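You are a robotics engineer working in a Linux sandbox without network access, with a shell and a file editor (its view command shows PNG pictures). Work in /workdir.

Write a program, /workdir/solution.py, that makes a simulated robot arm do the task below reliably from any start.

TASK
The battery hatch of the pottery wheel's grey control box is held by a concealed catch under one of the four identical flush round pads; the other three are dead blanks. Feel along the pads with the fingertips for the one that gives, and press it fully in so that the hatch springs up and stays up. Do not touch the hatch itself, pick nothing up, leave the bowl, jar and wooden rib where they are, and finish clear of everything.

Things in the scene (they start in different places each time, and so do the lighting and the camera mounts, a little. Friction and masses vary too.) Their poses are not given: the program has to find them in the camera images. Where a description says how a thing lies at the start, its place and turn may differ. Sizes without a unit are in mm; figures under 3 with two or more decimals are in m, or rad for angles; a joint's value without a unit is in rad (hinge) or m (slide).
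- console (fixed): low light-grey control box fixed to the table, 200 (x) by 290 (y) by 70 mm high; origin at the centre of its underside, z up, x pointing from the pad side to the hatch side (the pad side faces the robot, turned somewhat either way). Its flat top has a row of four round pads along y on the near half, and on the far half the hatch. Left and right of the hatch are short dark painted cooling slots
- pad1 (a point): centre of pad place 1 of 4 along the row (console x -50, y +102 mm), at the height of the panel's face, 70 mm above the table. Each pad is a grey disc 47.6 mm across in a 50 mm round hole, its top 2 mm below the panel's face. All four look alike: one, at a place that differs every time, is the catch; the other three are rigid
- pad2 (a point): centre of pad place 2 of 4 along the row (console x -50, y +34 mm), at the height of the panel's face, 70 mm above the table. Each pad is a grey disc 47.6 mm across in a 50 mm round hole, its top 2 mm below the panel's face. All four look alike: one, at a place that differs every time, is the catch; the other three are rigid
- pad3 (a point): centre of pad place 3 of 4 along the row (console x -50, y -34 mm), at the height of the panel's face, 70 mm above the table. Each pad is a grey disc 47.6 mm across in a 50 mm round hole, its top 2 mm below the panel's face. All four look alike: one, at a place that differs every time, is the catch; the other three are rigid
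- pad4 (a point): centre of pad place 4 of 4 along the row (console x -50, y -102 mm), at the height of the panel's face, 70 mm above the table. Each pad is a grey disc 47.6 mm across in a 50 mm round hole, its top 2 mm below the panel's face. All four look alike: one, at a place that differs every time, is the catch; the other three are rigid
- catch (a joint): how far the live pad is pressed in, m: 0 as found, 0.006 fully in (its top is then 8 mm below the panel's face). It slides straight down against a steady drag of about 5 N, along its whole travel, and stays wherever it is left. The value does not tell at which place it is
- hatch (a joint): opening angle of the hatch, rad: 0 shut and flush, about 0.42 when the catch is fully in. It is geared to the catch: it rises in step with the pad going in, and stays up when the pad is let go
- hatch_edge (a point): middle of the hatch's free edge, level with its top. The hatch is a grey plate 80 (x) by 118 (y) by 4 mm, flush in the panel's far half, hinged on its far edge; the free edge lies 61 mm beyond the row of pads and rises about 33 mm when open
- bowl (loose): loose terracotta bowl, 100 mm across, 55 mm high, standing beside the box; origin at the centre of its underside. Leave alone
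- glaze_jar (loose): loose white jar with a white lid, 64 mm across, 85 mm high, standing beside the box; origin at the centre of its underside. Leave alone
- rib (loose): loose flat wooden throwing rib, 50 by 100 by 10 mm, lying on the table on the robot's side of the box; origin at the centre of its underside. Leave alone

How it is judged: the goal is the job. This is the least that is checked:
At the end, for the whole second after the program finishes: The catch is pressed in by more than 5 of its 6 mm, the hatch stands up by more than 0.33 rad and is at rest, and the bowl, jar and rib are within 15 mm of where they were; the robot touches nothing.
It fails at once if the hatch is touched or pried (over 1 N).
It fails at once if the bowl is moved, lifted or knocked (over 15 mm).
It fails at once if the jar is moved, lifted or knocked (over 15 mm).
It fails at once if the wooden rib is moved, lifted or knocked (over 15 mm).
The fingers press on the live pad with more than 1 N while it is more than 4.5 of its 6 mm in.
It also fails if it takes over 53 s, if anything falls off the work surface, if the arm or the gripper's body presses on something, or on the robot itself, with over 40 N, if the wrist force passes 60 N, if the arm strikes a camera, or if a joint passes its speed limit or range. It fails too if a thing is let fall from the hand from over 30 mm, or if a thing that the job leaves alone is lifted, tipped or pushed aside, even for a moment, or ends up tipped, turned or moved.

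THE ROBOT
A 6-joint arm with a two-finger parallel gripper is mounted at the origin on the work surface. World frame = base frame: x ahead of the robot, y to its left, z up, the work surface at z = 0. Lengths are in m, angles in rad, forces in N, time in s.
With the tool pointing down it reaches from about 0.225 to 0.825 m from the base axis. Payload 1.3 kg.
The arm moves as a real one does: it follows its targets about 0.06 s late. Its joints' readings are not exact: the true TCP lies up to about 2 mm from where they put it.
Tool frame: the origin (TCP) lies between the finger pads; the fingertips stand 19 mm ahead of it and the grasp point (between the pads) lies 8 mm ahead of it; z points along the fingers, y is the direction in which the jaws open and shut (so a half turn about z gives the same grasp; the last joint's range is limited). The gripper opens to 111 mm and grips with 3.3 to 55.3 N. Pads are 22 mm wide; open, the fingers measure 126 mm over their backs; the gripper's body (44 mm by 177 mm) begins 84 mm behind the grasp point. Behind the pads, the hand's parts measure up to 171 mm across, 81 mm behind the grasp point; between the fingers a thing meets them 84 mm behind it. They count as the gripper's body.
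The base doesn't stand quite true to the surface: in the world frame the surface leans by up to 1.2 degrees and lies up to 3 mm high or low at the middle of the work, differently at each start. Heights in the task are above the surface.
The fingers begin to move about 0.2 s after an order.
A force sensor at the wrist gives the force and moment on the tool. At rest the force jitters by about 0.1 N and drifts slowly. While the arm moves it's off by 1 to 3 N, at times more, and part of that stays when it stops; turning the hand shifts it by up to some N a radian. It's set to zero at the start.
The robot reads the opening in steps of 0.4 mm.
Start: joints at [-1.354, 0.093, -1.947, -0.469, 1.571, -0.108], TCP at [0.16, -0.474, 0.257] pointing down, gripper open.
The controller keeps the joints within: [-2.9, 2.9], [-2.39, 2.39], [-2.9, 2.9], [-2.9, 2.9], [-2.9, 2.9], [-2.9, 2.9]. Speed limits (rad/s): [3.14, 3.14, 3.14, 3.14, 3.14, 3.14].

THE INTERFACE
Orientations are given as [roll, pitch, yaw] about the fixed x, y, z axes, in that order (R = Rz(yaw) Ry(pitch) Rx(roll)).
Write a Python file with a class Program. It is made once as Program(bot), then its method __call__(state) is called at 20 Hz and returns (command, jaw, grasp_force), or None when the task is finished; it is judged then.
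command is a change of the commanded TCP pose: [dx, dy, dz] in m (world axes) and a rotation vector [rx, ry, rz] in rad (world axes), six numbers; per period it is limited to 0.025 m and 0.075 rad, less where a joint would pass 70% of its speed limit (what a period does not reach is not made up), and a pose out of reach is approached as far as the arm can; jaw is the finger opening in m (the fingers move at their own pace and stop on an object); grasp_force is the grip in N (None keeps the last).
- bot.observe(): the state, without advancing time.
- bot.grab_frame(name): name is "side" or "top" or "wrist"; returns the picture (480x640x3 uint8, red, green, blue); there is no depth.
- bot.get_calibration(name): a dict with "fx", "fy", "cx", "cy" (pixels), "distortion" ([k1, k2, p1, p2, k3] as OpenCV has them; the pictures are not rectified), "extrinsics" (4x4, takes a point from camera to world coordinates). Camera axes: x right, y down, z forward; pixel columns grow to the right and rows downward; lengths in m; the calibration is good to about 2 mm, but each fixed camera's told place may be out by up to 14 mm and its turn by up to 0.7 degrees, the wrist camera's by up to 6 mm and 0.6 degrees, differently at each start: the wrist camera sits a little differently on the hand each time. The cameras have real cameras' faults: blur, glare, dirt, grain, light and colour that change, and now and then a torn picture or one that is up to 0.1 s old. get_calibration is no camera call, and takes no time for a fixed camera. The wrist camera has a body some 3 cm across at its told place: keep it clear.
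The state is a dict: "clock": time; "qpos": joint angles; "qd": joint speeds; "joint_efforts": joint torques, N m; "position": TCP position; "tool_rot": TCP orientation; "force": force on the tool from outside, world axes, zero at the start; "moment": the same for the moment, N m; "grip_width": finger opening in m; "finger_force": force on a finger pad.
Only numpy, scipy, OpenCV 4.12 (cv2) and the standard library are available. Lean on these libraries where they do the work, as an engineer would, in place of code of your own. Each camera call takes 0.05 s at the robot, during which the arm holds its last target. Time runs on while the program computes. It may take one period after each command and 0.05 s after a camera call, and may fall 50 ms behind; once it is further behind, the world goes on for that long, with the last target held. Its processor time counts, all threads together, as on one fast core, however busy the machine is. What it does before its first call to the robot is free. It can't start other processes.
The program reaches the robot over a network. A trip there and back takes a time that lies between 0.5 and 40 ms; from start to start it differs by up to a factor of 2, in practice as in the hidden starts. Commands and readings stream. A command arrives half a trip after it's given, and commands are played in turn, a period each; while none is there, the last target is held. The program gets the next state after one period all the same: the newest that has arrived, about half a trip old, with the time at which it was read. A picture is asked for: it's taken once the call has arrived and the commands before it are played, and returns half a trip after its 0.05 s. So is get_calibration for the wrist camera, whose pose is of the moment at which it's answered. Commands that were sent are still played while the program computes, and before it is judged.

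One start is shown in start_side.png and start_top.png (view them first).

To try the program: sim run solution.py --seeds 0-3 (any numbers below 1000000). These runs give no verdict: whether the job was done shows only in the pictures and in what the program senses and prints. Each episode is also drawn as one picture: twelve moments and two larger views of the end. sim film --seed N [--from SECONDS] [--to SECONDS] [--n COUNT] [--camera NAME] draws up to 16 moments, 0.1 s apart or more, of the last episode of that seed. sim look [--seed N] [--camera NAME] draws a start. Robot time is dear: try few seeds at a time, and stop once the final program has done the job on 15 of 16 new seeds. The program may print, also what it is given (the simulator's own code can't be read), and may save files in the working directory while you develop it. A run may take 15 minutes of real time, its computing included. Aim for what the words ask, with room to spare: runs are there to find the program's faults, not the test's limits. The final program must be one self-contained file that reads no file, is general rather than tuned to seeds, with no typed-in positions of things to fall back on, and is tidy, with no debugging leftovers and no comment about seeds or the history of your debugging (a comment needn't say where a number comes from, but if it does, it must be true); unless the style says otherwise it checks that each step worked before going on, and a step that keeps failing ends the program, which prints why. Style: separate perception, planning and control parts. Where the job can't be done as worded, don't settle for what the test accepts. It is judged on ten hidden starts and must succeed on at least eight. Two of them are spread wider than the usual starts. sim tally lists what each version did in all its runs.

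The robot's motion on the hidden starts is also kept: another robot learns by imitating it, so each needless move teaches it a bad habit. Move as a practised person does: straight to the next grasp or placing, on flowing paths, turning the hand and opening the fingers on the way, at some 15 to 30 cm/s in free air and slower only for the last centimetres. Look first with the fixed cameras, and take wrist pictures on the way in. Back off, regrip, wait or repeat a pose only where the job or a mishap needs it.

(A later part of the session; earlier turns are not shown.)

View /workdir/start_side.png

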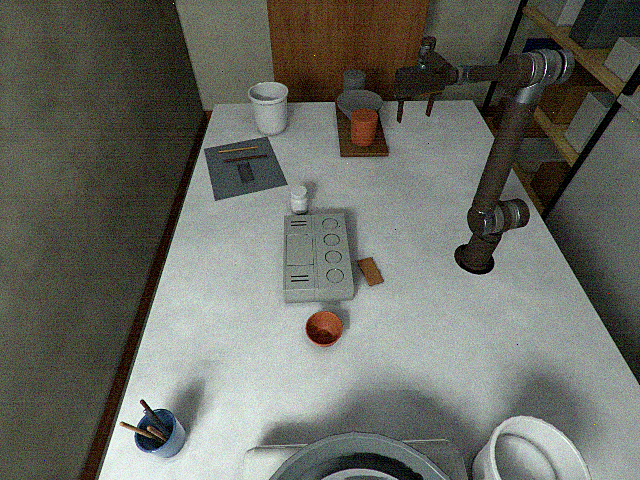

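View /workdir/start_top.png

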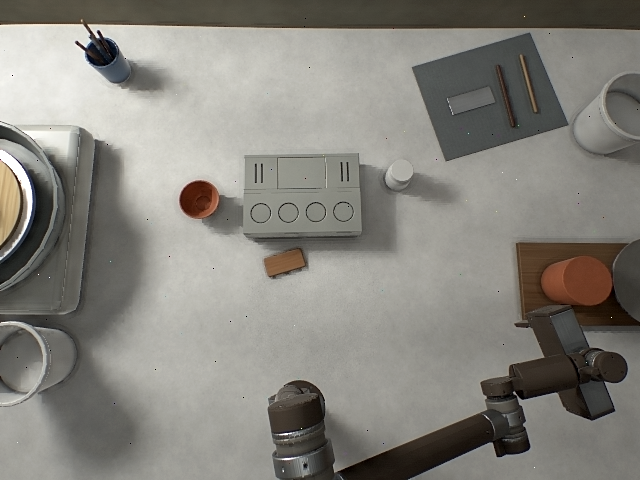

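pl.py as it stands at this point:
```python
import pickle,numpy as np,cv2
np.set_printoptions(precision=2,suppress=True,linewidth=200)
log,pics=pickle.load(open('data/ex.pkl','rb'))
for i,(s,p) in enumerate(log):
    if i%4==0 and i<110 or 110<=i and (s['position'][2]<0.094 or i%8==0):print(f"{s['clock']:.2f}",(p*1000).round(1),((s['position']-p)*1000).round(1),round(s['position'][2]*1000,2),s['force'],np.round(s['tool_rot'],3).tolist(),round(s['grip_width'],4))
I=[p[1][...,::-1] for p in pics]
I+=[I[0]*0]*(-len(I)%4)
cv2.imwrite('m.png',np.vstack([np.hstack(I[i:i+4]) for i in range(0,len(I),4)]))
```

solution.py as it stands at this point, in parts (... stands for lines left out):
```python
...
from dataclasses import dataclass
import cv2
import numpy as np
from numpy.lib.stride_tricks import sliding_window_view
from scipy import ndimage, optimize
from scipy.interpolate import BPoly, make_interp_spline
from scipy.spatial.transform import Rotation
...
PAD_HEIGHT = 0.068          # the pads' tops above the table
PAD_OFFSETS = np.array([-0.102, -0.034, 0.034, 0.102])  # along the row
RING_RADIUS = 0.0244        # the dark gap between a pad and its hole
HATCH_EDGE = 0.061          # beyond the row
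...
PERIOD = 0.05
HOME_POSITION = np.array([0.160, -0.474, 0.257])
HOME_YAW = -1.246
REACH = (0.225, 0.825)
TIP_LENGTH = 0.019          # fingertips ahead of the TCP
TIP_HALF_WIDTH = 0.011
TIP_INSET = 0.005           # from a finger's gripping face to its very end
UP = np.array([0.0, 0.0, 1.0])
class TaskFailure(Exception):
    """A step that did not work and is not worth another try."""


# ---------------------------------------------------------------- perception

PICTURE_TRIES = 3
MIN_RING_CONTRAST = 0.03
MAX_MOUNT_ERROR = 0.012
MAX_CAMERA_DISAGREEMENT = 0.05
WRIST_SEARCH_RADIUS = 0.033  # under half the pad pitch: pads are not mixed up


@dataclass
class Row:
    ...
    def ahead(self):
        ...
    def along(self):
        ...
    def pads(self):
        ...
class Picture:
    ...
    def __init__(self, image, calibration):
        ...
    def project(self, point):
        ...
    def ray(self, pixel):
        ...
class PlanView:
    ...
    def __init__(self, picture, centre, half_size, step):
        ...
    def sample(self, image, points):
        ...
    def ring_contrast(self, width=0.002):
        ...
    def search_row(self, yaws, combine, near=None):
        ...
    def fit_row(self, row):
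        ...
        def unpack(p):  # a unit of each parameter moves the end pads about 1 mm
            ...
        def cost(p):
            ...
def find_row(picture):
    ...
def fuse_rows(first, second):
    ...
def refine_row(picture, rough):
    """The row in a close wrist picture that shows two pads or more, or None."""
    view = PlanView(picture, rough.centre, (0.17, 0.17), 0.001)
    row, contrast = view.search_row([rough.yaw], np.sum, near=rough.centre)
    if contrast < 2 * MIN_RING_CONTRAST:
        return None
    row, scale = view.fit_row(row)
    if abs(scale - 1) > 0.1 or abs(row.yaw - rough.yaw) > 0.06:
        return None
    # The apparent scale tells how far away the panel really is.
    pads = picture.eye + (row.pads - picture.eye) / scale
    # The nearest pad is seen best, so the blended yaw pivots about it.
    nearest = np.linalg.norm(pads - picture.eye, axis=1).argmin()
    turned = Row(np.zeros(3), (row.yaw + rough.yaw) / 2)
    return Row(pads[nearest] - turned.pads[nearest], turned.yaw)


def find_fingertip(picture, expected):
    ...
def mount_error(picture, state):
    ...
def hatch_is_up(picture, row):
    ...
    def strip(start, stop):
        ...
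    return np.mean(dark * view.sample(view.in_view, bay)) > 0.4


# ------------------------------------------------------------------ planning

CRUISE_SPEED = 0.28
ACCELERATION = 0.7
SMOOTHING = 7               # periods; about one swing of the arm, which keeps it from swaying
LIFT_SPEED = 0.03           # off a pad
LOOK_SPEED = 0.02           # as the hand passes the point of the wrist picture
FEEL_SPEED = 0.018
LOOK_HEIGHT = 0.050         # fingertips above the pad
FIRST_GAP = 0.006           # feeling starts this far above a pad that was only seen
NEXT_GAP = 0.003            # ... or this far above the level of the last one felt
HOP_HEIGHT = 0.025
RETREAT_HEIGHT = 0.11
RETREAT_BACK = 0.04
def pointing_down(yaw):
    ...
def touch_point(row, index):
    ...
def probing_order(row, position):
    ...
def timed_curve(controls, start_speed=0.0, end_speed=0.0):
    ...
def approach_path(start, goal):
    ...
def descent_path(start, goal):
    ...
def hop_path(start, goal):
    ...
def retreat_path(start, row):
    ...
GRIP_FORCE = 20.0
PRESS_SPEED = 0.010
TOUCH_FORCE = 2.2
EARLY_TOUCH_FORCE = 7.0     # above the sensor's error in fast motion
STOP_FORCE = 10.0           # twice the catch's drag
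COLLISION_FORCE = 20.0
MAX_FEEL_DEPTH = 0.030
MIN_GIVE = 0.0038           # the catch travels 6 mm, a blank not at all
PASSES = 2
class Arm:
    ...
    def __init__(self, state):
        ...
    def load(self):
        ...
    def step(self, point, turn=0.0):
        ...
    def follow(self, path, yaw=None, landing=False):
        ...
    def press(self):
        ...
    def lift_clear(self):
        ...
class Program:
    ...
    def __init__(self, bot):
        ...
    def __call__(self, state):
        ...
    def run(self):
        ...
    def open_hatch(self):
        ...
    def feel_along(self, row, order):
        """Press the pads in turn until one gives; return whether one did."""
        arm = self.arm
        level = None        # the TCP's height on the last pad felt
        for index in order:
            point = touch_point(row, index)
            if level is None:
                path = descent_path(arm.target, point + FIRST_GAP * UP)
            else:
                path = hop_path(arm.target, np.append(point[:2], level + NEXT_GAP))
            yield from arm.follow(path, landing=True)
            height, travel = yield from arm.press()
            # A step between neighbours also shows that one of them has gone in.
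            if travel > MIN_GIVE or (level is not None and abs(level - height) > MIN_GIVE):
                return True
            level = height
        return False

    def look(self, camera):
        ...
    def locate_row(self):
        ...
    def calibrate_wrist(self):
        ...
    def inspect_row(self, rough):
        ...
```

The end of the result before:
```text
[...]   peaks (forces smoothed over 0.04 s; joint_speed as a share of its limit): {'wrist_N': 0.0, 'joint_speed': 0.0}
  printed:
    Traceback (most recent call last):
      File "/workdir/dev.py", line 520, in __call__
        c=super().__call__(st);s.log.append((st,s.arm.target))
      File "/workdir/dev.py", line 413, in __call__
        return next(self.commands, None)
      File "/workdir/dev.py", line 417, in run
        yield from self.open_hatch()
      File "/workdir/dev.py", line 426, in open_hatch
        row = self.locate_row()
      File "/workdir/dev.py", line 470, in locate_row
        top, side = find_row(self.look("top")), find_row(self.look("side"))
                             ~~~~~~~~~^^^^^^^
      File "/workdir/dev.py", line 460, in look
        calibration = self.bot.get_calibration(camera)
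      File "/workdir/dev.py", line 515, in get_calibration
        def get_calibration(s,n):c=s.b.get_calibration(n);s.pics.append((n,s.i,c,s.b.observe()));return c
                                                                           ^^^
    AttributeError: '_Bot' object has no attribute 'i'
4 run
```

```bash
cd /workdir; sed -i 's/^    def grab_frame.*/    def grab_frame(s,n):i=s.b.grab_frame(n);s.pics.append((n,i,s.c,s.b.observe()));return i/; s/^    def get_calibration.*/    def get_calibration(s,n):s.c=s.b.get_calibration(n);return s.c/' tail.txt; cat solution.py tail.txt > dev.py && sim run dev.py --seeds 7-10 | tee out.txt
python3 - <<'E'
import pickle,numpy as np,re
np.set_printoptions(precision=1,suppress=True,linewidth=200)
L=sorted(re.findall(r'log (\d+) t ([\d.]+)',open('out.txt').read()),key=lambda x:float(x[1]))
log,pics=pickle.load(open(f'data/run_{L[-1][0]}.pkl','rb'))
for s,p in log[42:125]:print(f"{s['clock']:.2f}",p*1000,s['position']*1000,s['force'])
E
```

```text
seed 7: ran (12.42 s)
  peaks (forces smoothed over 0.04 s; joint_speed as a share of its limit): {'wrist_N': 20.94, 'joint_speed': 0.24}
  printed:
    find_row (array([485.2, 188.8,  68. ]), -0.89)
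    find_row (array([488.2, 191. ,  68. ]), -0.72)
    mount_error [0.3 1.1 1.3]
    refine_row (array([485.7, 192.8,  73.2]), -1.01)
    press t=4.28-4.97 from 98.2 stop 89.9 travel 0.1 base -1.0
    press t=5.97-6.38 from 92.9 stop 91.0 travel 0.0 base -0.7
    press t=7.38-7.88 from 94.0 stop 92.0 travel 0.1 base 0.3
    press t=8.88-9.88 from 95.0 stop 87.0 travel 6.1 base -0.9
    hatch_is_up True
    Done: the catch is at its stop and the hatch is up.
    log 120590890 t 10.975
seed 8: ran (8.84 s)
  peaks (forces smoothed over 0.04 s; joint_speed as a share of its limit): {'wrist_N': 21.87, 'joint_speed': 0.26}
  printed:
    find_row (array([426. ,  60.2,  68. ]), 11.2)
    find_row (array([416.,  49.,  68.]), 11.32)
    mount_error [1.4 1.3 0.6]
    refine_row (array([424.6,  68.7,  67.6]), 10.83)
    press t=3.81-4.41 from 92.6 stop 86.1 travel 0.1 base 0.1
    press t=5.41-6.31 from 89.1 stop 80.0 travel 6.1 base -0.2
    hatch_is_up True
    Done: the catch is at its stop and the hatch is up.
    log 95103382 t 7.4083
seed 9: ran (7.16 s)
  peaks (forces smoothed over 0.04 s; joint_speed as a share of its limit): {'wrist_N': 17.07, 'joint_speed': 0.19}
  printed:
    find_row (array([ 488.7, -112.8,   68. ]), -1.12)
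    find_row (array([480., -90.,  68.]), -0.34)
    mount_error [-0.3 -3.1  1.1]
    refine_row (array([ 475.9, -116. ,   67.7]), -1.23)
    press t=3.52-4.62 from 92.7 stop 80.4 travel 6.0 base -0.4
    hatch_is_up True
    Done: the catch is at its stop and the hatch is up.
    log 182869129 t 5.725
seed 10: ran (8.82 s)
  peaks (forces smoothed over 0.04 s; joint_speed as a share of its limit): {'wrist_N': 19.72, 'joint_speed': 0.23}
  printed:
    find_row (array([517.5, -77.5,  68. ]), -13.26)
    find_row (array([517.7, -59.6,  68. ]), -12.84)
    mount_error [ 3.6  3.6 -3.2]
    refine_row (array([520.4, -76.6,  69.7]), -13.14)
    press t=3.62-4.38 from 94.7 stop 86.4 travel 0.2 base -0.8
    press t=5.38-6.28 from 89.4 stop 80.7 travel 6.1 base -0.8
    hatch_is_up True
    Done: the catch is at its stop and the hatch is up.
    log 128769011 t 7.375
seed 7 drawn, picture: /workdir/pics/film_18_7.png
seed 8 drawn, picture: /workdir/pics/film_18_8.png
seed 9 drawn, picture: /workdir/pics/film_18_9.png
seed 10 drawn, picture: /workdir/pics/film_18_10.png
4 run
2.39 [407.9 -45.8 216.8] [383.6 -75.9 221.9] [-0.1  1.1 -1.4]
2.44 [414.7 -34.  214.5] [390.4 -64.2 220.3] [-0.1  2.   0.6]
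2.49 [421.5 -22.2 212.1] [397.1 -52.5 218.4] [ 2.6  1.2 -0.9]
2.54 [428.3 -10.5 209.4] [403.8 -40.8 216.3] [-0.2  0.8 -0.5]
2.59 [435.    1.2 206.5] [410.6 -29.1 214.1] [-1.1 -0.5  0.4]
2.64 [441.8  12.8 203.2] [417.3 -17.5 211.7] [ 0.1  0.3 -0.5]
2.69 [448.4  24.3 199.6] [424.   -5.9 209.1] [ 0.7 -0.1  0.9]
2.74 [455.   35.6 195.4] [430.7   5.7 206.3] [ 2.4  0.2 -1.3]
2.79 [461.2  46.4 190.5] [437.4  17.2 203.1] [ 0.1  1.  -0.4]
2.84 [467.   56.4 184.9] [444.   28.6 199.5] [-0.6 -0.3 -1.7]
2.89 [472.1  65.1 178.8] [450.5  39.8 195.4] [-0.7  0.1 -1.3]
2.94 [476.3  72.5 172.2] [456.7  50.5 190.6] [-1.  -0.3 -0.1]
2.99 [479.7  78.2 165.5] [462.4  60.3 185.2] [-0.9 -0.2  0.7]
3.04 [482.1  82.5 159.1] [467.3  69.  179.1] [-0.   1.  -0.2]
3.09 [483.7  85.2 153.3] [471.4  76.2 172.5] [ 1.   0.3 -1.8]
3.14 [484.6  86.8 148.5] [474.5  81.9 165.8] [ 0.8  0.5 -1.3]
3.19 [485.   87.5 144.6] [476.8  86.1 159.4] [-0.2  0.4 -0.6]
3.24 [485.2  87.8 141.7] [479.   88.8 154.3] [-0.4  0.2 -1.5]
3.29 [485.2  87.9 139.6] [481.4  90.4 150.8] [-0.4 -0.3 -1. ]
3.34 [485.2  87.9 138.1] [483.5  91.1 148.1] [-0.4  0.9 -0.5]
3.39 [485.2  87.9 137. ] [484.5  90.9 145.5] [-1.2  0.2 -0.3]
3.44 [485.1  88.1 135.9] [484.6  90.7 142.8] [-0.9  0.6 -0.1]
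3.62 [485.   88.4 134.5] [484.6  90.6 138.7] [-0.9  0.7 -0.8]
3.67 [484.8  88.8 132.5] [484.9  90.5 138.5] [-0.8  0.3 -0.5]
3.73 [484.7  89.2 129.7] [485.   90.5 137.5] [-1.   0.4 -0.3]
3.77 [484.5  89.5 126.1] [484.6  90.4 135.5] [-0.8  0.3 -0.9]
3.83 [484.3  89.9 121.9] [484.5  90.4 133.2] [-0.7  0.4 -0.5]
3.88 [484.2  90.2 117.4] [484.4  90.4 130.3] [-0.8  0.5  0. ]
3.92 [484.1  90.5 112.9] [484.2  90.3 126.5] [-1.6 -1.1  0.1]
3.98 [484.   90.7 108.8] [484.   90.3 122.1] [-0.1 -0.1 -0.5]
4.03 [483.9  90.8 105.2] [483.7  90.3 117.4] [-0.   0.6 -1.4]
4.08 [483.9  90.8 102.5] [483.5  90.3 112.8] [-0.6  0.7 -1.6]
4.12 [483.9  90.8 100.6] [483.3  90.3 108.6] [-1.4 -1.3 -1.1]
4.17 [483.9  90.8  99.2] [483.3  90.2 105. ] [-1.  -0.5 -0.6]
4.22 [483.9  90.8  98.2] [483.2  90.3 102.3] [-0.7 -0.1 -1. ]
4.28 [483.9  90.8  97.3] [483.3  90.2 100.5] [-0.4 -0.  -1.1]
4.33 [483.9  90.8  96.4] [483.5  90.2  99.4] [-0.9  0.3 -0.5]
4.38 [483.9  90.8  95.5] [483.6  90.2  98.5] [-0.3  0.3 -0.5]
4.42 [483.9  90.8  94.6] [483.7  90.2  97.7] [-0.1 -0.  -0.4]
4.47 [483.9  90.8  93.7] [483.8  90.2  96.9] [-0.2  0.6 -0.9]
4.53 [483.9  90.8  92.8] [483.7  90.2  96. ] [-0.8  0.6 -0.6]
4.58 [483.9  90.8  91.9] [483.7  90.2  95.1] [-0.7  0.8 -0.2]
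4.62 [483.9  90.8  91. ] [483.7  90.2  94.2] [-0.9  0.7 -0.5]
4.67 [483.9  90.8  90.1] [483.7  90.2  93.3] [-0.7  0.4 -0.5]
4.72 [483.9  90.8  89.2] [483.7  90.2  92.4] [-0.3  0.5 -0.2]
4.78 [483.9  90.8  88.3] [483.7  90.2  91.5] [-0.7  0.7 -0.5]
4.83 [483.9  90.8  87.4] [483.7  90.2  90.5] [-1.   0.6 -0.4]
4.88 [483.9  90.8  86.9] [483.7  90.2  90. ] [-3.5  0.1  2.6]
4.92 [483.9  90.8  86.9] [483.8  90.3  89.9] [-7.8 -0.7  9.6]
4.97 [483.9  90.9  88.5] [483.8  90.3  89.9] [-11.   -0.8  14.9]
5.03 [483.9  90.9  90.5] [483.8  90.3  89.9] [-11.6  -0.9  15.5]
5.08 [483.9  91.1  93. ] [483.8  90.3  89.9] [-11.6  -0.8  15.5]
5.12 [483.9  91.8  96.1] [483.8  90.3  89.9] [-8.7 -0.5 12.7]
5.17 [483.9  93.6  99.6] [483.7  90.3  90. ] [ 1.4 -0.3  2.4]
5.22 [484.   96.9 103.3] [482.2  90.3  90.1] [0.8 0.3 0.7]
5.28 [484.1 101.8 106.8] [479.7  90.2  90.5] [-1.1 -0.5 -1.7]
5.33 [484.2 108.4 109.9] [479.2  91.   93.4] [-1.8 -0.2 -1.6]
5.38 [484.3 116.3 112.3] [480.9  92.7  98.5] [-0.1 -1.  -1.1]
5.42 [484.5 125.1 113.4] [482.7  94.8 103.5] [ 0.2 -3.8 -0.5]
5.47 [484.7 133.9 112.9] [483.2 105.4 107.6] [-0.2  1.1 -0.2]
5.53 [484.8 141.8 111.1] [483.5 115.8 110.7] [-0.8  1.3  1.5]
5.58 [484.9 148.2 108.5] [483.7 125.5 112.5] [ 0.3  0.7 -1.9]
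5.62 [485.  153.  105.5] [483.5 135.4 114.1] [-0.9 -0.4 -1.1]
5.67 [485.  156.2 102.6] [483.7 145.4 114.1] [ 0.3 -0.7 -0.6]
5.72 [485.1 157.9  99.7] [482.5 153.6 111.3] [-1.9  2.8 -0.7]
5.78 [485.1 158.6  97.1] [482.7 156.1 107.7] [-1.6  0.2 -0.5]
5.83 [485.1 158.8  95.2] [483.1 158.5 104.5] [-1.9 -0.1  0. ]
5.88 [485.1 158.8  93.9] [483.3 160.8 101.4] [-0.7  1.4  0. ]
5.92 [485.1 158.8  92.9] [484.1 160.7  98.8] [-0.9  0.5 -1.5]
5.97 [485.1 158.8  92. ] [485.1 160.   97.2] [-1.  -0.3 -0.7]
6.03 [485.1 158.8  91.1] [485.6 160.2  95.9] [-0.5  0.3 -0.5]
6.08 [485.1 158.8  90.2] [485.9 160.9  95. ] [-0.7  0.2 -0.8]
6.12 [485.1 158.8  89.3] [486.3 161.1  94.3] [-0.8  0.3 -0.8]
6.17 [485.1 158.8  88.4] [486.7 161.   93.5] [-0.5  0.5 -0.7]
6.22 [485.1 158.8  87.5] [486.6 161.1  92.6] [-0.9  0.7 -0.3]
6.28 [485.1 158.8  86.6] [486.1 161.   91.2] [-0.9  0.9  0. ]
6.33 [485.1 158.8  86.6] [486.4 161.   91. ] [-7.1 -1.1 11.9]
6.38 [485.1 158.8  88.2] [486.4 161.   91. ] [-8.  -1.3 11.5]
6.42 [485.1 158.9  90.1] [486.4 161.   91. ] [-9.8 -1.8 14.7]
6.47 [485.1 159.1  92.7] [486.4 161.   91. ] [-9.8 -1.8 14.7]
6.53 [485.1 159.7  95.9] [486.4 161.   91. ] [-7.5 -1.2 12.5]
6.58 [485.1 161.4  99.5] [486.2 161.   91.1] [1.5 0.9 3.4]
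6.62 [485.2 164.5 103.4] [484.8 160.5  91.2] [ 2.1 -0.   2.2]
```

```bash
cd /workdir; cat > off.py <<'E'
from solution import *
import pickle,glob
np.set_printoptions(precision=1,suppress=True);rng=np.random.default_rng(0)
def bad(i):return np.clip(cv2.GaussianBlur(i,(0,0),1.0)*.6+25+rng.normal(0,6,i.shape),0,255).astype(np.uint8)
for f in sorted(glob.glob('data/run_*')):
    _,p=pickle.load(open(f,'rb'));P=[Picture(x[1],x[2]) for x in p];B=[Picture(bad(x[1]),x[2]) for x in p]
    r=fuse_rows(find_row(P[0]),find_row(P[1]));q=refine_row(P[3],r);e=[]
    for a in np.arange(8)*np.pi/4:
        k=refine_row(B[3],Row(q.centre+[.028*np.cos(a),.028*np.sin(a),rng.uniform(-.008,.008)],r.yaw));e.append(np.nan if k is None else np.abs(k.pads-q.pads).max()*1e3)
    c=[PlanView(x,np.array([.525,0,.068]),(.36,.52),.002).search_row(np.radians(np.arange(-88,90,2)),np.min) for x in P[:2]+B[:2]]
    print(np.array(e),'shut',hatch_is_up(P[3],q),'open',hatch_is_up(P[-1],q),hatch_is_up(B[-1],q),[(round(float(s),3),int(np.linalg.norm(x.centre-r.centre)*1e3)) for x,s in c])
E
python3 off.py; cp dev.py rec.py; cat >> rec.py <<'E'
_rr=refine_row;_c=[]
def refine_row(*a):
    r=_rr(*a)
    if not _c:_c.append(1);r.centre=r.centre-0.022*r.ahead
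    return r
E
sim run rec.py --seeds 8
```

```text
[1.1 0.2 3.4 1.  1.5 1.4 4.3 4.7] shut False open True True [(0.097, 4), (0.095, 4), (0.041, 5), (0.027, 4)]
[4.1 0.3 5.2 3.8 5.1 4.8 2.9 5.6] shut False open True True [(0.109, 4), (0.077, 4), (0.044, 4), (0.019, 5)]
[1.3 2.2 0.5 0.1 5.2 0.3 6.  4.9] shut False open True True [(0.093, 1), (0.088, 0), (0.042, 2), (0.034, 2)]
[2.7 0.6 3.3 1.9 2.9 2.7 1.  2.4] shut False open True True [(0.099, 9), (0.068, 8), (0.041, 9), (0.012, 6)]
[4.5 4.1 5.3 1.5 1.5 4.2 5.1 5.3] shut False open True True [(0.103, 0), (0.086, 1), (0.043, 0), (0.032, 1)]
[3.2 1.  2.2 2.4 0.6 2.9 0.6 0.3] shut False open True True [(0.087, 11), (0.05, 13), (0.039, 11), (0.008, 13)]
[1.5 1.6 0.8 2.  2.1 2.8 3.2 1.3] shut False open True True [(0.081, 8), (0.078, 6), (0.035, 6), (0.022, 7)]
seed 8: ran (18.34 s)
  peaks (forces smoothed over 0.04 s; joint_speed as a share of its limit): {'wrist_N': 24.16, 'joint_speed': 0.27}
  printed:
    find_row (array([426. ,  60.2,  68. ]), 11.2)
    find_row (array([416.,  49.,  68.]), 11.32)
    mount_error [1.4 1.3 0.6]
    refine_row (array([424.6,  68.7,  67.6]), 10.83)
    press t=3.86-4.31 from 92.6 stop 88.3 travel 0.0 base -0.0
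    press t=5.31-5.66 from 91.3 stop 88.3 travel 0.0 base -0.0
    press t=6.66-7.06 from 91.3 stop 88.2 travel 0.1 base 0.0
    press t=8.06-8.46 from 91.2 stop 88.2 travel 0.1 base 0.2
    hatch_is_up False
    hatch_is_up False
    hatch_is_up False
    refine_row (array([422.2,  66.8,  68.6]), 10.79)
    press t=11.80-12.45 from 93.6 stop 86.0 travel 0.1 base -0.0
    press t=13.45-13.85 from 89.0 stop 86.1 travel 0.1 base -0.3
    press t=14.85-15.80 from 89.1 stop 80.1 travel 6.1 base 0.0
    hatch_is_up True
    Done: the catch is at its stop and the hatch is up.
    log 95103382 t 16.9
seed 8 drawn, picture: /workdir/pics/film_19_8.png
1 run
```

```bash
cd /workdir; cat > off2.py <<'E'
exec(open('off.py').read().split('for f')[0])
for f in sorted(glob.glob('data/run_*')):
    _,p=pickle.load(open(f,'rb'));P=[Picture(x[1],x[2]) for x in p]
    r=fuse_rows(find_row(P[0]),find_row(P[1]));q=refine_row(P[3],r);o=[]
    for pic in(P[3],Picture(bad(p[3][1]),p[3][2])):
        e=[(refine_row(pic,Row(q.centre+[.028*np.cos(a),.028*np.sin(a),rng.uniform(-.008,.008)],r.yaw)).pads-q.pads)*1e3 for a in np.arange(12)*np.pi/6]
        o.append(np.abs(e).max((0,1)))
    print(*o)
E
python3 off2.py
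```

```text
[0.4 4.6 0.3] [0.3 3.3 0.2]
[4.5 5.6 0.4] [4.3 5.3 0.4]
[0.3 6.9 0.3] [0.3 6.9 0.3]
[1.  3.6 0.3] [0.8 2.9 0.2]
[0.7 4.8 0.4] [0.5 5.  0.3]
[0.2 2.9 0.3] [0.3 3.2 0.2]
[0.9 3.9 0.4] [0.8 4.1 0.3]
```

```bash
cd /workdir; sed -i 's|    pads = picture.eye + (row.pads - picture.eye) / scale|    pads = Row(picture.eye + (row.centre - picture.eye) / scale, row.yaw).pads|; s/^MIN_RING_CONTRAST = 0.03/MIN_RING_CONTRAST = 0.025/' solution.py
python3 - <<'E'
s=open('solution.py').read()
a='''                return True
            level = height'''
assert a in s
s=s.replace(a,'''                print(f"A pad gave: {travel * 1000:.1f} mm of travel felt on the last press.")
'''+a)
s=s.replace("SMOOTHING = 7               # periods; about one swing of the arm, which keeps it from swaying","SMOOTHING = 7               # periods averaged over, to keep the arm from swaying")
open('solution.py','w').write(s)
E
python3 off2.py && sim run solution.py --seeds 100-107
```

```text
[0.4 0.1 0.3] [0.3 0.1 0.4]
[0.2 0.2 0.3] [0.2 0.4 0.6]
[0.2 0.1 0.4] [0.2 0.2 0.4]
[0.2 0.2 0.2] [0.3 0.2 0.2]
[0.2 0.1 0.2] [0.2 0.2 0.4]
[0.2 0.1 0.4] [0.2 0.1 0.2]
[0.2 0.2 0.5] [0.2 0.2 0.5]
seed 100: ran (9.22 s)
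  peaks (forces smoothed over 0.04 s; joint_speed as a share of its limit): {'wrist_N': 15.99, 'joint_speed': 0.21}
  printed:
    A pad gave: 6.0 mm of travel felt on the last press.
    Done: the catch is at its stop and the hatch is up.
seed 101: ran (8.54 s)
  peaks (forces smoothed over 0.04 s; joint_speed as a share of its limit): {'wrist_N': 18.08, 'joint_speed': 0.2}
  printed:
    A pad gave: 6.0 mm of travel felt on the last press.
    Done: the catch is at its stop and the hatch is up.
seed 102: ran (7.22 s)
  peaks (forces smoothed over 0.04 s; joint_speed as a share of its limit): {'wrist_N': 20.37, 'joint_speed': 0.25}
  printed:
    A pad gave: 6.0 mm of travel felt on the last press.
    Done: the catch is at its stop and the hatch is up.
seed 103: ran (7.54 s)
  peaks (forces smoothed over 0.04 s; joint_speed as a share of its limit): {'wrist_N': 17.3, 'joint_speed': 0.21}
  printed:
    A pad gave: 6.0 mm of travel felt on the last press.
    Done: the catch is at its stop and the hatch is up.
seed 104: ran (11.87 s)
  peaks (forces smoothed over 0.04 s; joint_speed as a share of its limit): {'wrist_N': 20.78, 'joint_speed': 0.22}
  printed:
    A pad gave: 5.9 mm of travel felt on the last press.
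    Done: the catch is at its stop and the hatch is up.
seed 105: ran (12.02 s)
  peaks (forces smoothed over 0.04 s; joint_speed as a share of its limit): {'wrist_N': 23.87, 'joint_speed': 0.21}
  printed:
    A pad gave: 6.0 mm of travel felt on the last press.
    Done: the catch is at its stop and the hatch is up.
seed 106: ran (7.47 s)
  peaks (forces smoothed over 0.04 s; joint_speed as a share of its limit): {'wrist_N': 15.03, 'joint_speed': 0.21}
  printed:
    A pad gave: 6.1 mm of travel felt on the last press.
    Done: the catch is at its stop and the hatch is up.
seed 107: ran (8.77 s)
  peaks (forces smoothed over 0.04 s; joint_speed as a share of its limit): {'wrist_N': 19.78, 'joint_speed': 0.19}
  printed:
    A pad gave: 6.0 mm of travel felt on the last press.
    Done: the catch is at its stop and the hatch is up.
seed 100 drawn, picture: /workdir/pics/film_27_100.png
seed 101 drawn, picture: /workdir/pics/film_27_101.png
seed 102 drawn, picture: /workdir/pics/film_27_102.png
seed 103 drawn, picture: /workdir/pics/film_27_103.png
seed 104 drawn, picture: /workdir/pics/film_27_104.png
seed 105 drawn, picture: /workdir/pics/film_27_105.png
seed 106 drawn, picture: /workdir/pics/film_27_106.png
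seed 107 drawn, picture: /workdir/pics/film_27_107.png
8 run
```

View /workdir/pics/film_27_105.png

```bash
cd /workdir; sim run solution.py --seeds 108-115; sim tally; python3 -c "import cv2;print(cv2.imread('pics/film_27_105.png').shape)"
```

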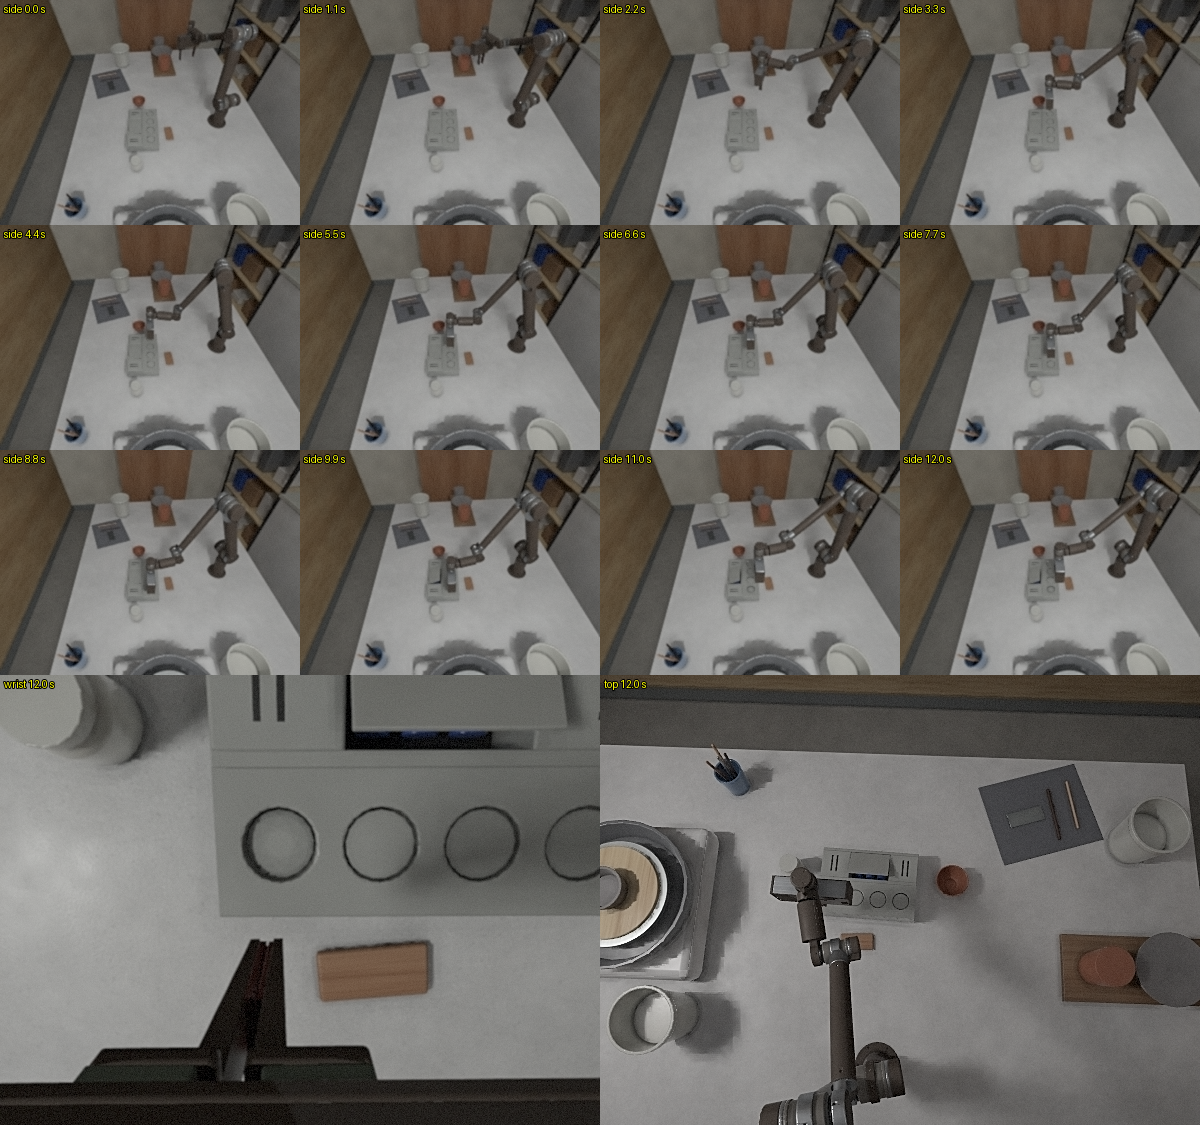

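```text
seed 108: ran (10.48 s)
  peaks (forces smoothed over 0.04 s; joint_speed as a share of its limit): {'wrist_N': 20.33, 'joint_speed': 0.22}
  printed:
    A pad gave: 6.1 mm of travel felt on the last press.
    Done: the catch is at its stop and the hatch is up.
seed 109: ran (8.62 s)
  peaks (forces smoothed over 0.04 s; joint_speed as a share of its limit): {'wrist_N': 19.99, 'joint_speed': 0.21}
  printed:
    A pad gave: 5.9 mm of travel felt on the last press.
    Done: the catch is at its stop and the hatch is up.
seed 110: ran (8.85 s)
  peaks (forces smoothed over 0.04 s; joint_speed as a share of its limit): {'wrist_N': 17.81, 'joint_speed': 0.21}
  printed:
    A pad gave: 6.2 mm of travel felt on the last press.
    Done: the catch is at its stop and the hatch is up.
seed 111: ran (10.18 s)
  peaks (forces smoothed over 0.04 s; joint_speed as a share of its limit): {'wrist_N': 16.79, 'joint_speed': 0.23}
  printed:
    A pad gave: 5.8 mm of travel felt on the last press.
    Done: the catch is at its stop and the hatch is up.
seed 112: ran (10.72 s)
  peaks (forces smoothed over 0.04 s; joint_speed as a share of its limit): {'wrist_N': 22.6, 'joint_speed': 0.2}
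  printed:
    A pad gave: 5.9 mm of travel felt on the last press.
    Done: the catch is at its stop and the hatch is up.
seed 113: ran (7.47 s)
  peaks (forces smoothed over 0.04 s; joint_speed as a share of its limit): {'wrist_N': 17.52, 'joint_speed': 0.2}
  printed:
    A pad gave: 6.0 mm of travel felt on the last press.
    Done: the catch is at its stop and the hatch is up.
seed 114: ran (7.17 s)
  peaks (forces smoothed over 0.04 s; joint_speed as a share of its limit): {'wrist_N': 15.0, 'joint_speed': 0.25}
  printed:
    A pad gave: 5.9 mm of travel felt on the last press.
    Done: the catch is at its stop and the hatch is up.
seed 115: ran (12.11 s)
  peaks (forces smoothed over 0.04 s; joint_speed as a share of its limit): {'wrist_N': 20.73, 'joint_speed': 0.21}
  printed:
    A pad gave: 6.0 mm of travel felt on the last press.
    Done: the catch is at its stop and the hatch is up.
seed 108 drawn, picture: /workdir/pics/film_35_108.png
seed 109 drawn, picture: /workdir/pics/film_35_109.png
seed 110 drawn, picture: /workdir/pics/film_35_110.png
seed 111 drawn, picture: /workdir/pics/film_35_111.png
seed 112 drawn, picture: /workdir/pics/film_35_112.png
seed 113 drawn, picture: /workdir/pics/film_35_113.png
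seed 114 drawn, picture: /workdir/pics/film_35_114.png
seed 115 drawn, picture: /workdir/pics/film_35_115.png
8 run
version 1, snap.py: 6 runs, on seeds 1-6; peak wrist force 2 N, highest fall 0 mm, largest shift of a thing to be left alone 0 mm
version 2, ex.py: 1 runs, on seeds 3; peak wrist force 22 N, highest fall 0 mm, largest shift of a thing to be left alone 0 mm
version 3, dev.py: 3 runs, on seeds 4-6; peak wrist force 23 N, highest fall 0 mm, largest shift of a thing to be left alone 0 mm
version 4, dev.py: 4 runs, on seeds 7-10; peak wrist force 0 N, highest fall 0 mm, largest shift of a thing to be left alone 0 mm
version 5, dev.py: 4 runs, on seeds 7-10; peak wrist force 22 N, highest fall 0 mm, largest shift of a thing to be left alone 0 mm
version 6, rec.py: 1 runs, on seeds 8; peak wrist force 24 N, highest fall 0 mm, largest shift of a thing to be left alone 0 mm
version 7, solution.py as it stands: 16 runs, on seeds 100-115; peak wrist force 24 N, highest fall 0 mm, largest shift of a thing to be left alone 0 mm
(1125, 1200, 3)
```

```bash
cd /workdir; python3 -c "
import cv2,glob,numpy as np
I=[cv2.resize(cv2.imread(glob.glob(f'pics/film_*_{s}.png')[0])[675:,:600],(440,330)) for s in range(100,116)]
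cv2.imwrite('pics/ends.png',np.vstack([np.hstack(I[i:i+4]) for i in range(0,16,4)]))"
rm -rf data __pycache__ snap.py perc.py ex.py pl.py pl2.py t.py ed.py dev.py rec.py off.py off2.py tail.txt out.txt m.png; ls; grep -n "#" solution.py
```

View /workdir/pics/ends.png

```text
pics
solution.py
start_side.png
start_top.png
19:# The control box.
20:PAD_HEIGHT = 0.068          # the pads' tops above the table
21:PAD_OFFSETS = np.array([-0.102, -0.034, 0.034, 0.102])  # along the row
22:RING_RADIUS = 0.0244        # the dark gap between a pad and its hole
23:HATCH_EDGE = 0.061          # beyond the row
25:# The robot.
30:TIP_LENGTH = 0.019          # fingertips ahead of the TCP
32:TIP_INSET = 0.005           # from a finger's gripping face to its very end
40:# ---------------------------------------------------------------- perception
46:WRIST_SEARCH_RADIUS = 0.033  # under half the pad pitch: pads are not mixed up
106:        # Thin dark lines, as a share of the brightness around them.
148:        def unpack(p):  # a unit of each parameter moves the end pads about 1 mm
188:    # The apparent scale tells how far away the panel really is.
190:    # The nearest pad is seen best, so the blended yaw pivots about it.
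246:# ------------------------------------------------------------------ planning
250:SMOOTHING = 7               # periods averaged over, to keep the arm from swaying
251:LIFT_SPEED = 0.03           # off a pad
252:LOOK_SPEED = 0.02           # as the hand passes the point of the wrist picture
254:LOOK_HEIGHT = 0.050         # fingertips above the pad
255:FIRST_GAP = 0.006           # feeling starts this far above a pad that was only seen
256:NEXT_GAP = 0.003            # ... or this far above the level of the last one felt
282:    # Smoothing draws each end out by half its window; leave room for that.
324:# ------------------------------------------------------------------- control
329:EARLY_TOUCH_FORCE = 7.0     # above the sensor's error in fast motion
330:STOP_FORCE = 10.0           # twice the catch's drag
333:MIN_GIVE = 0.0038           # the catch travels 6 mm, a blank not at all
343:        # The arm is still settling at the start: its target is the home pose.
443:        level = None        # the TCP's height on the last pad felt
452:            # A step between neighbours also shows that one of them has gone in.
460:        # Asked first, the wrist camera's pose is closest in time to its picture.
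```

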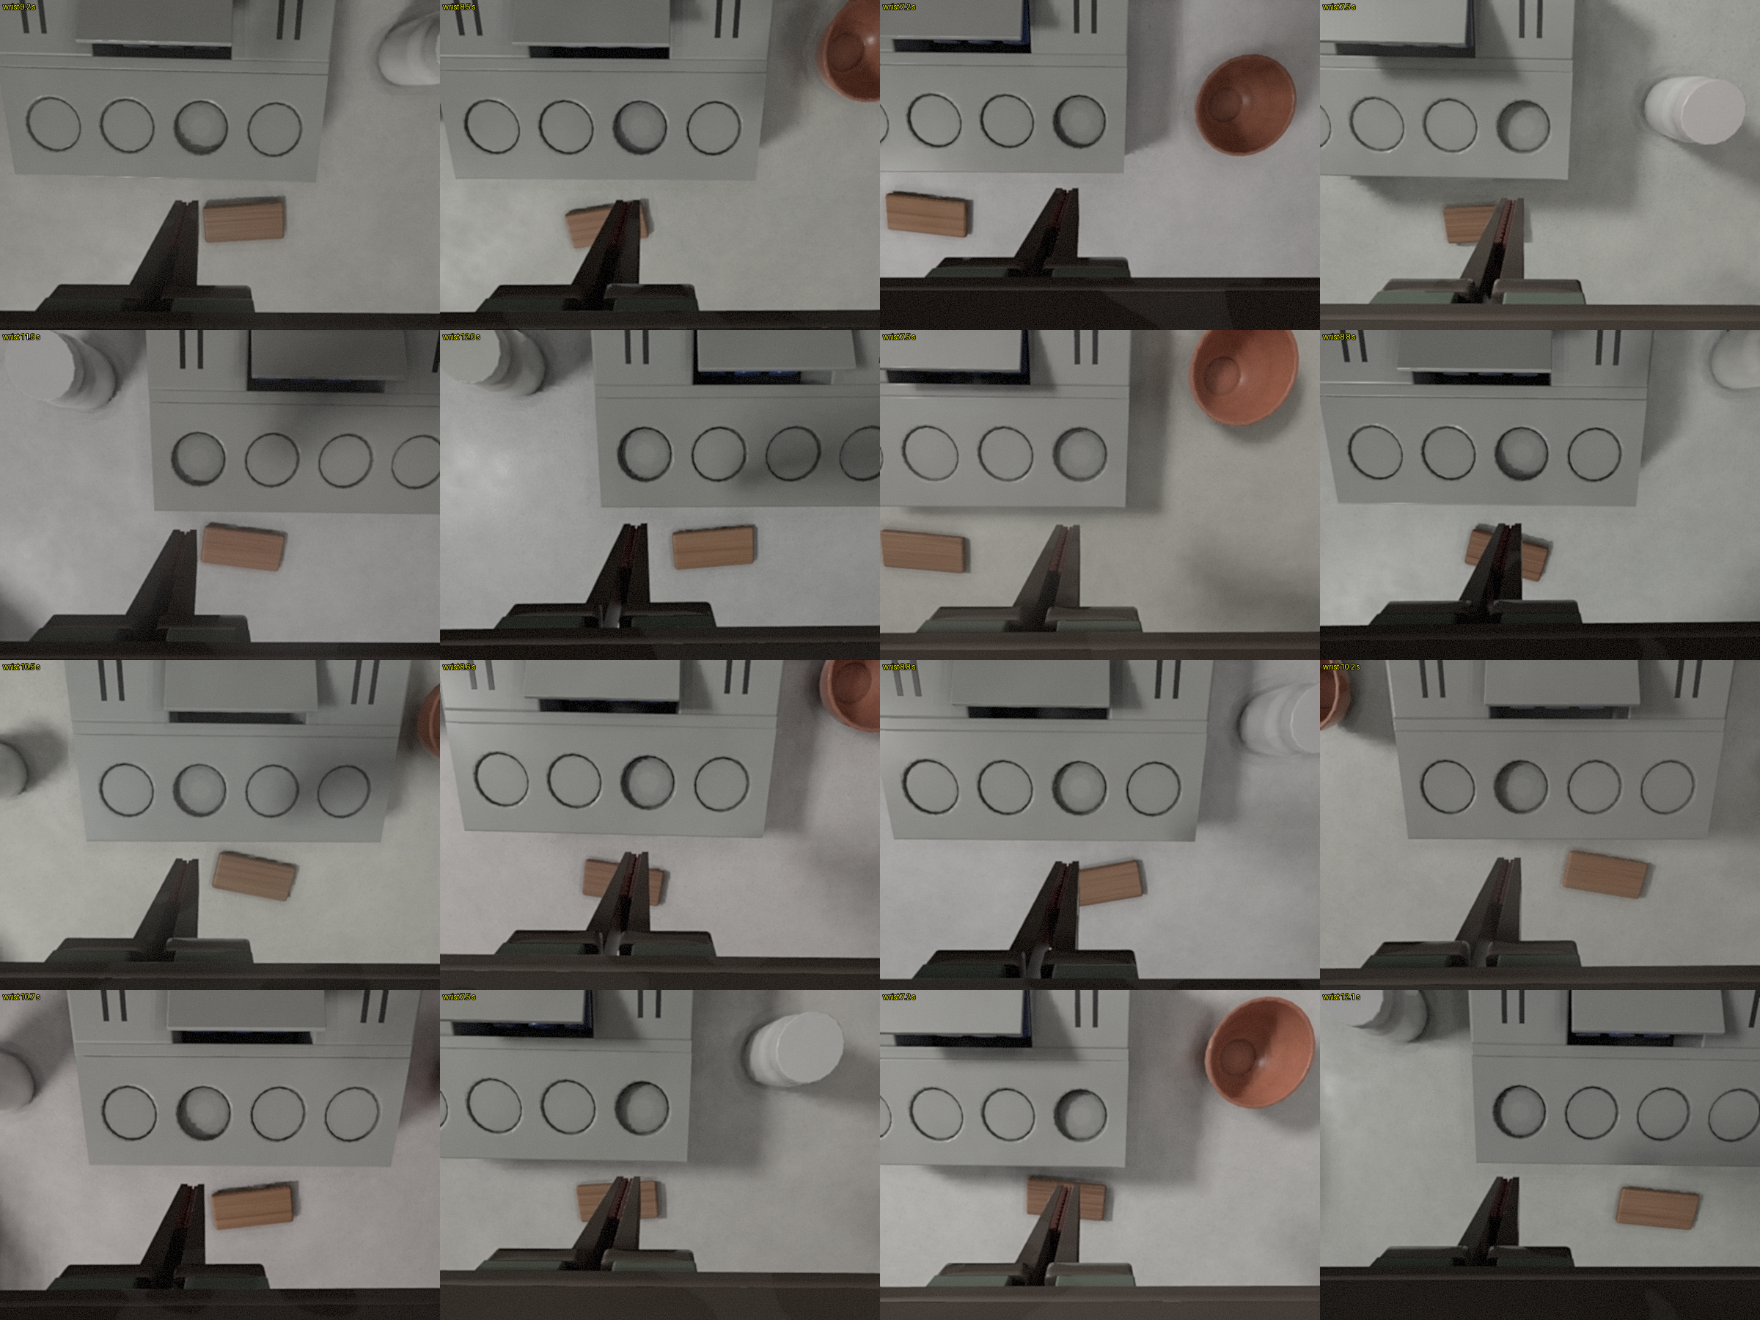

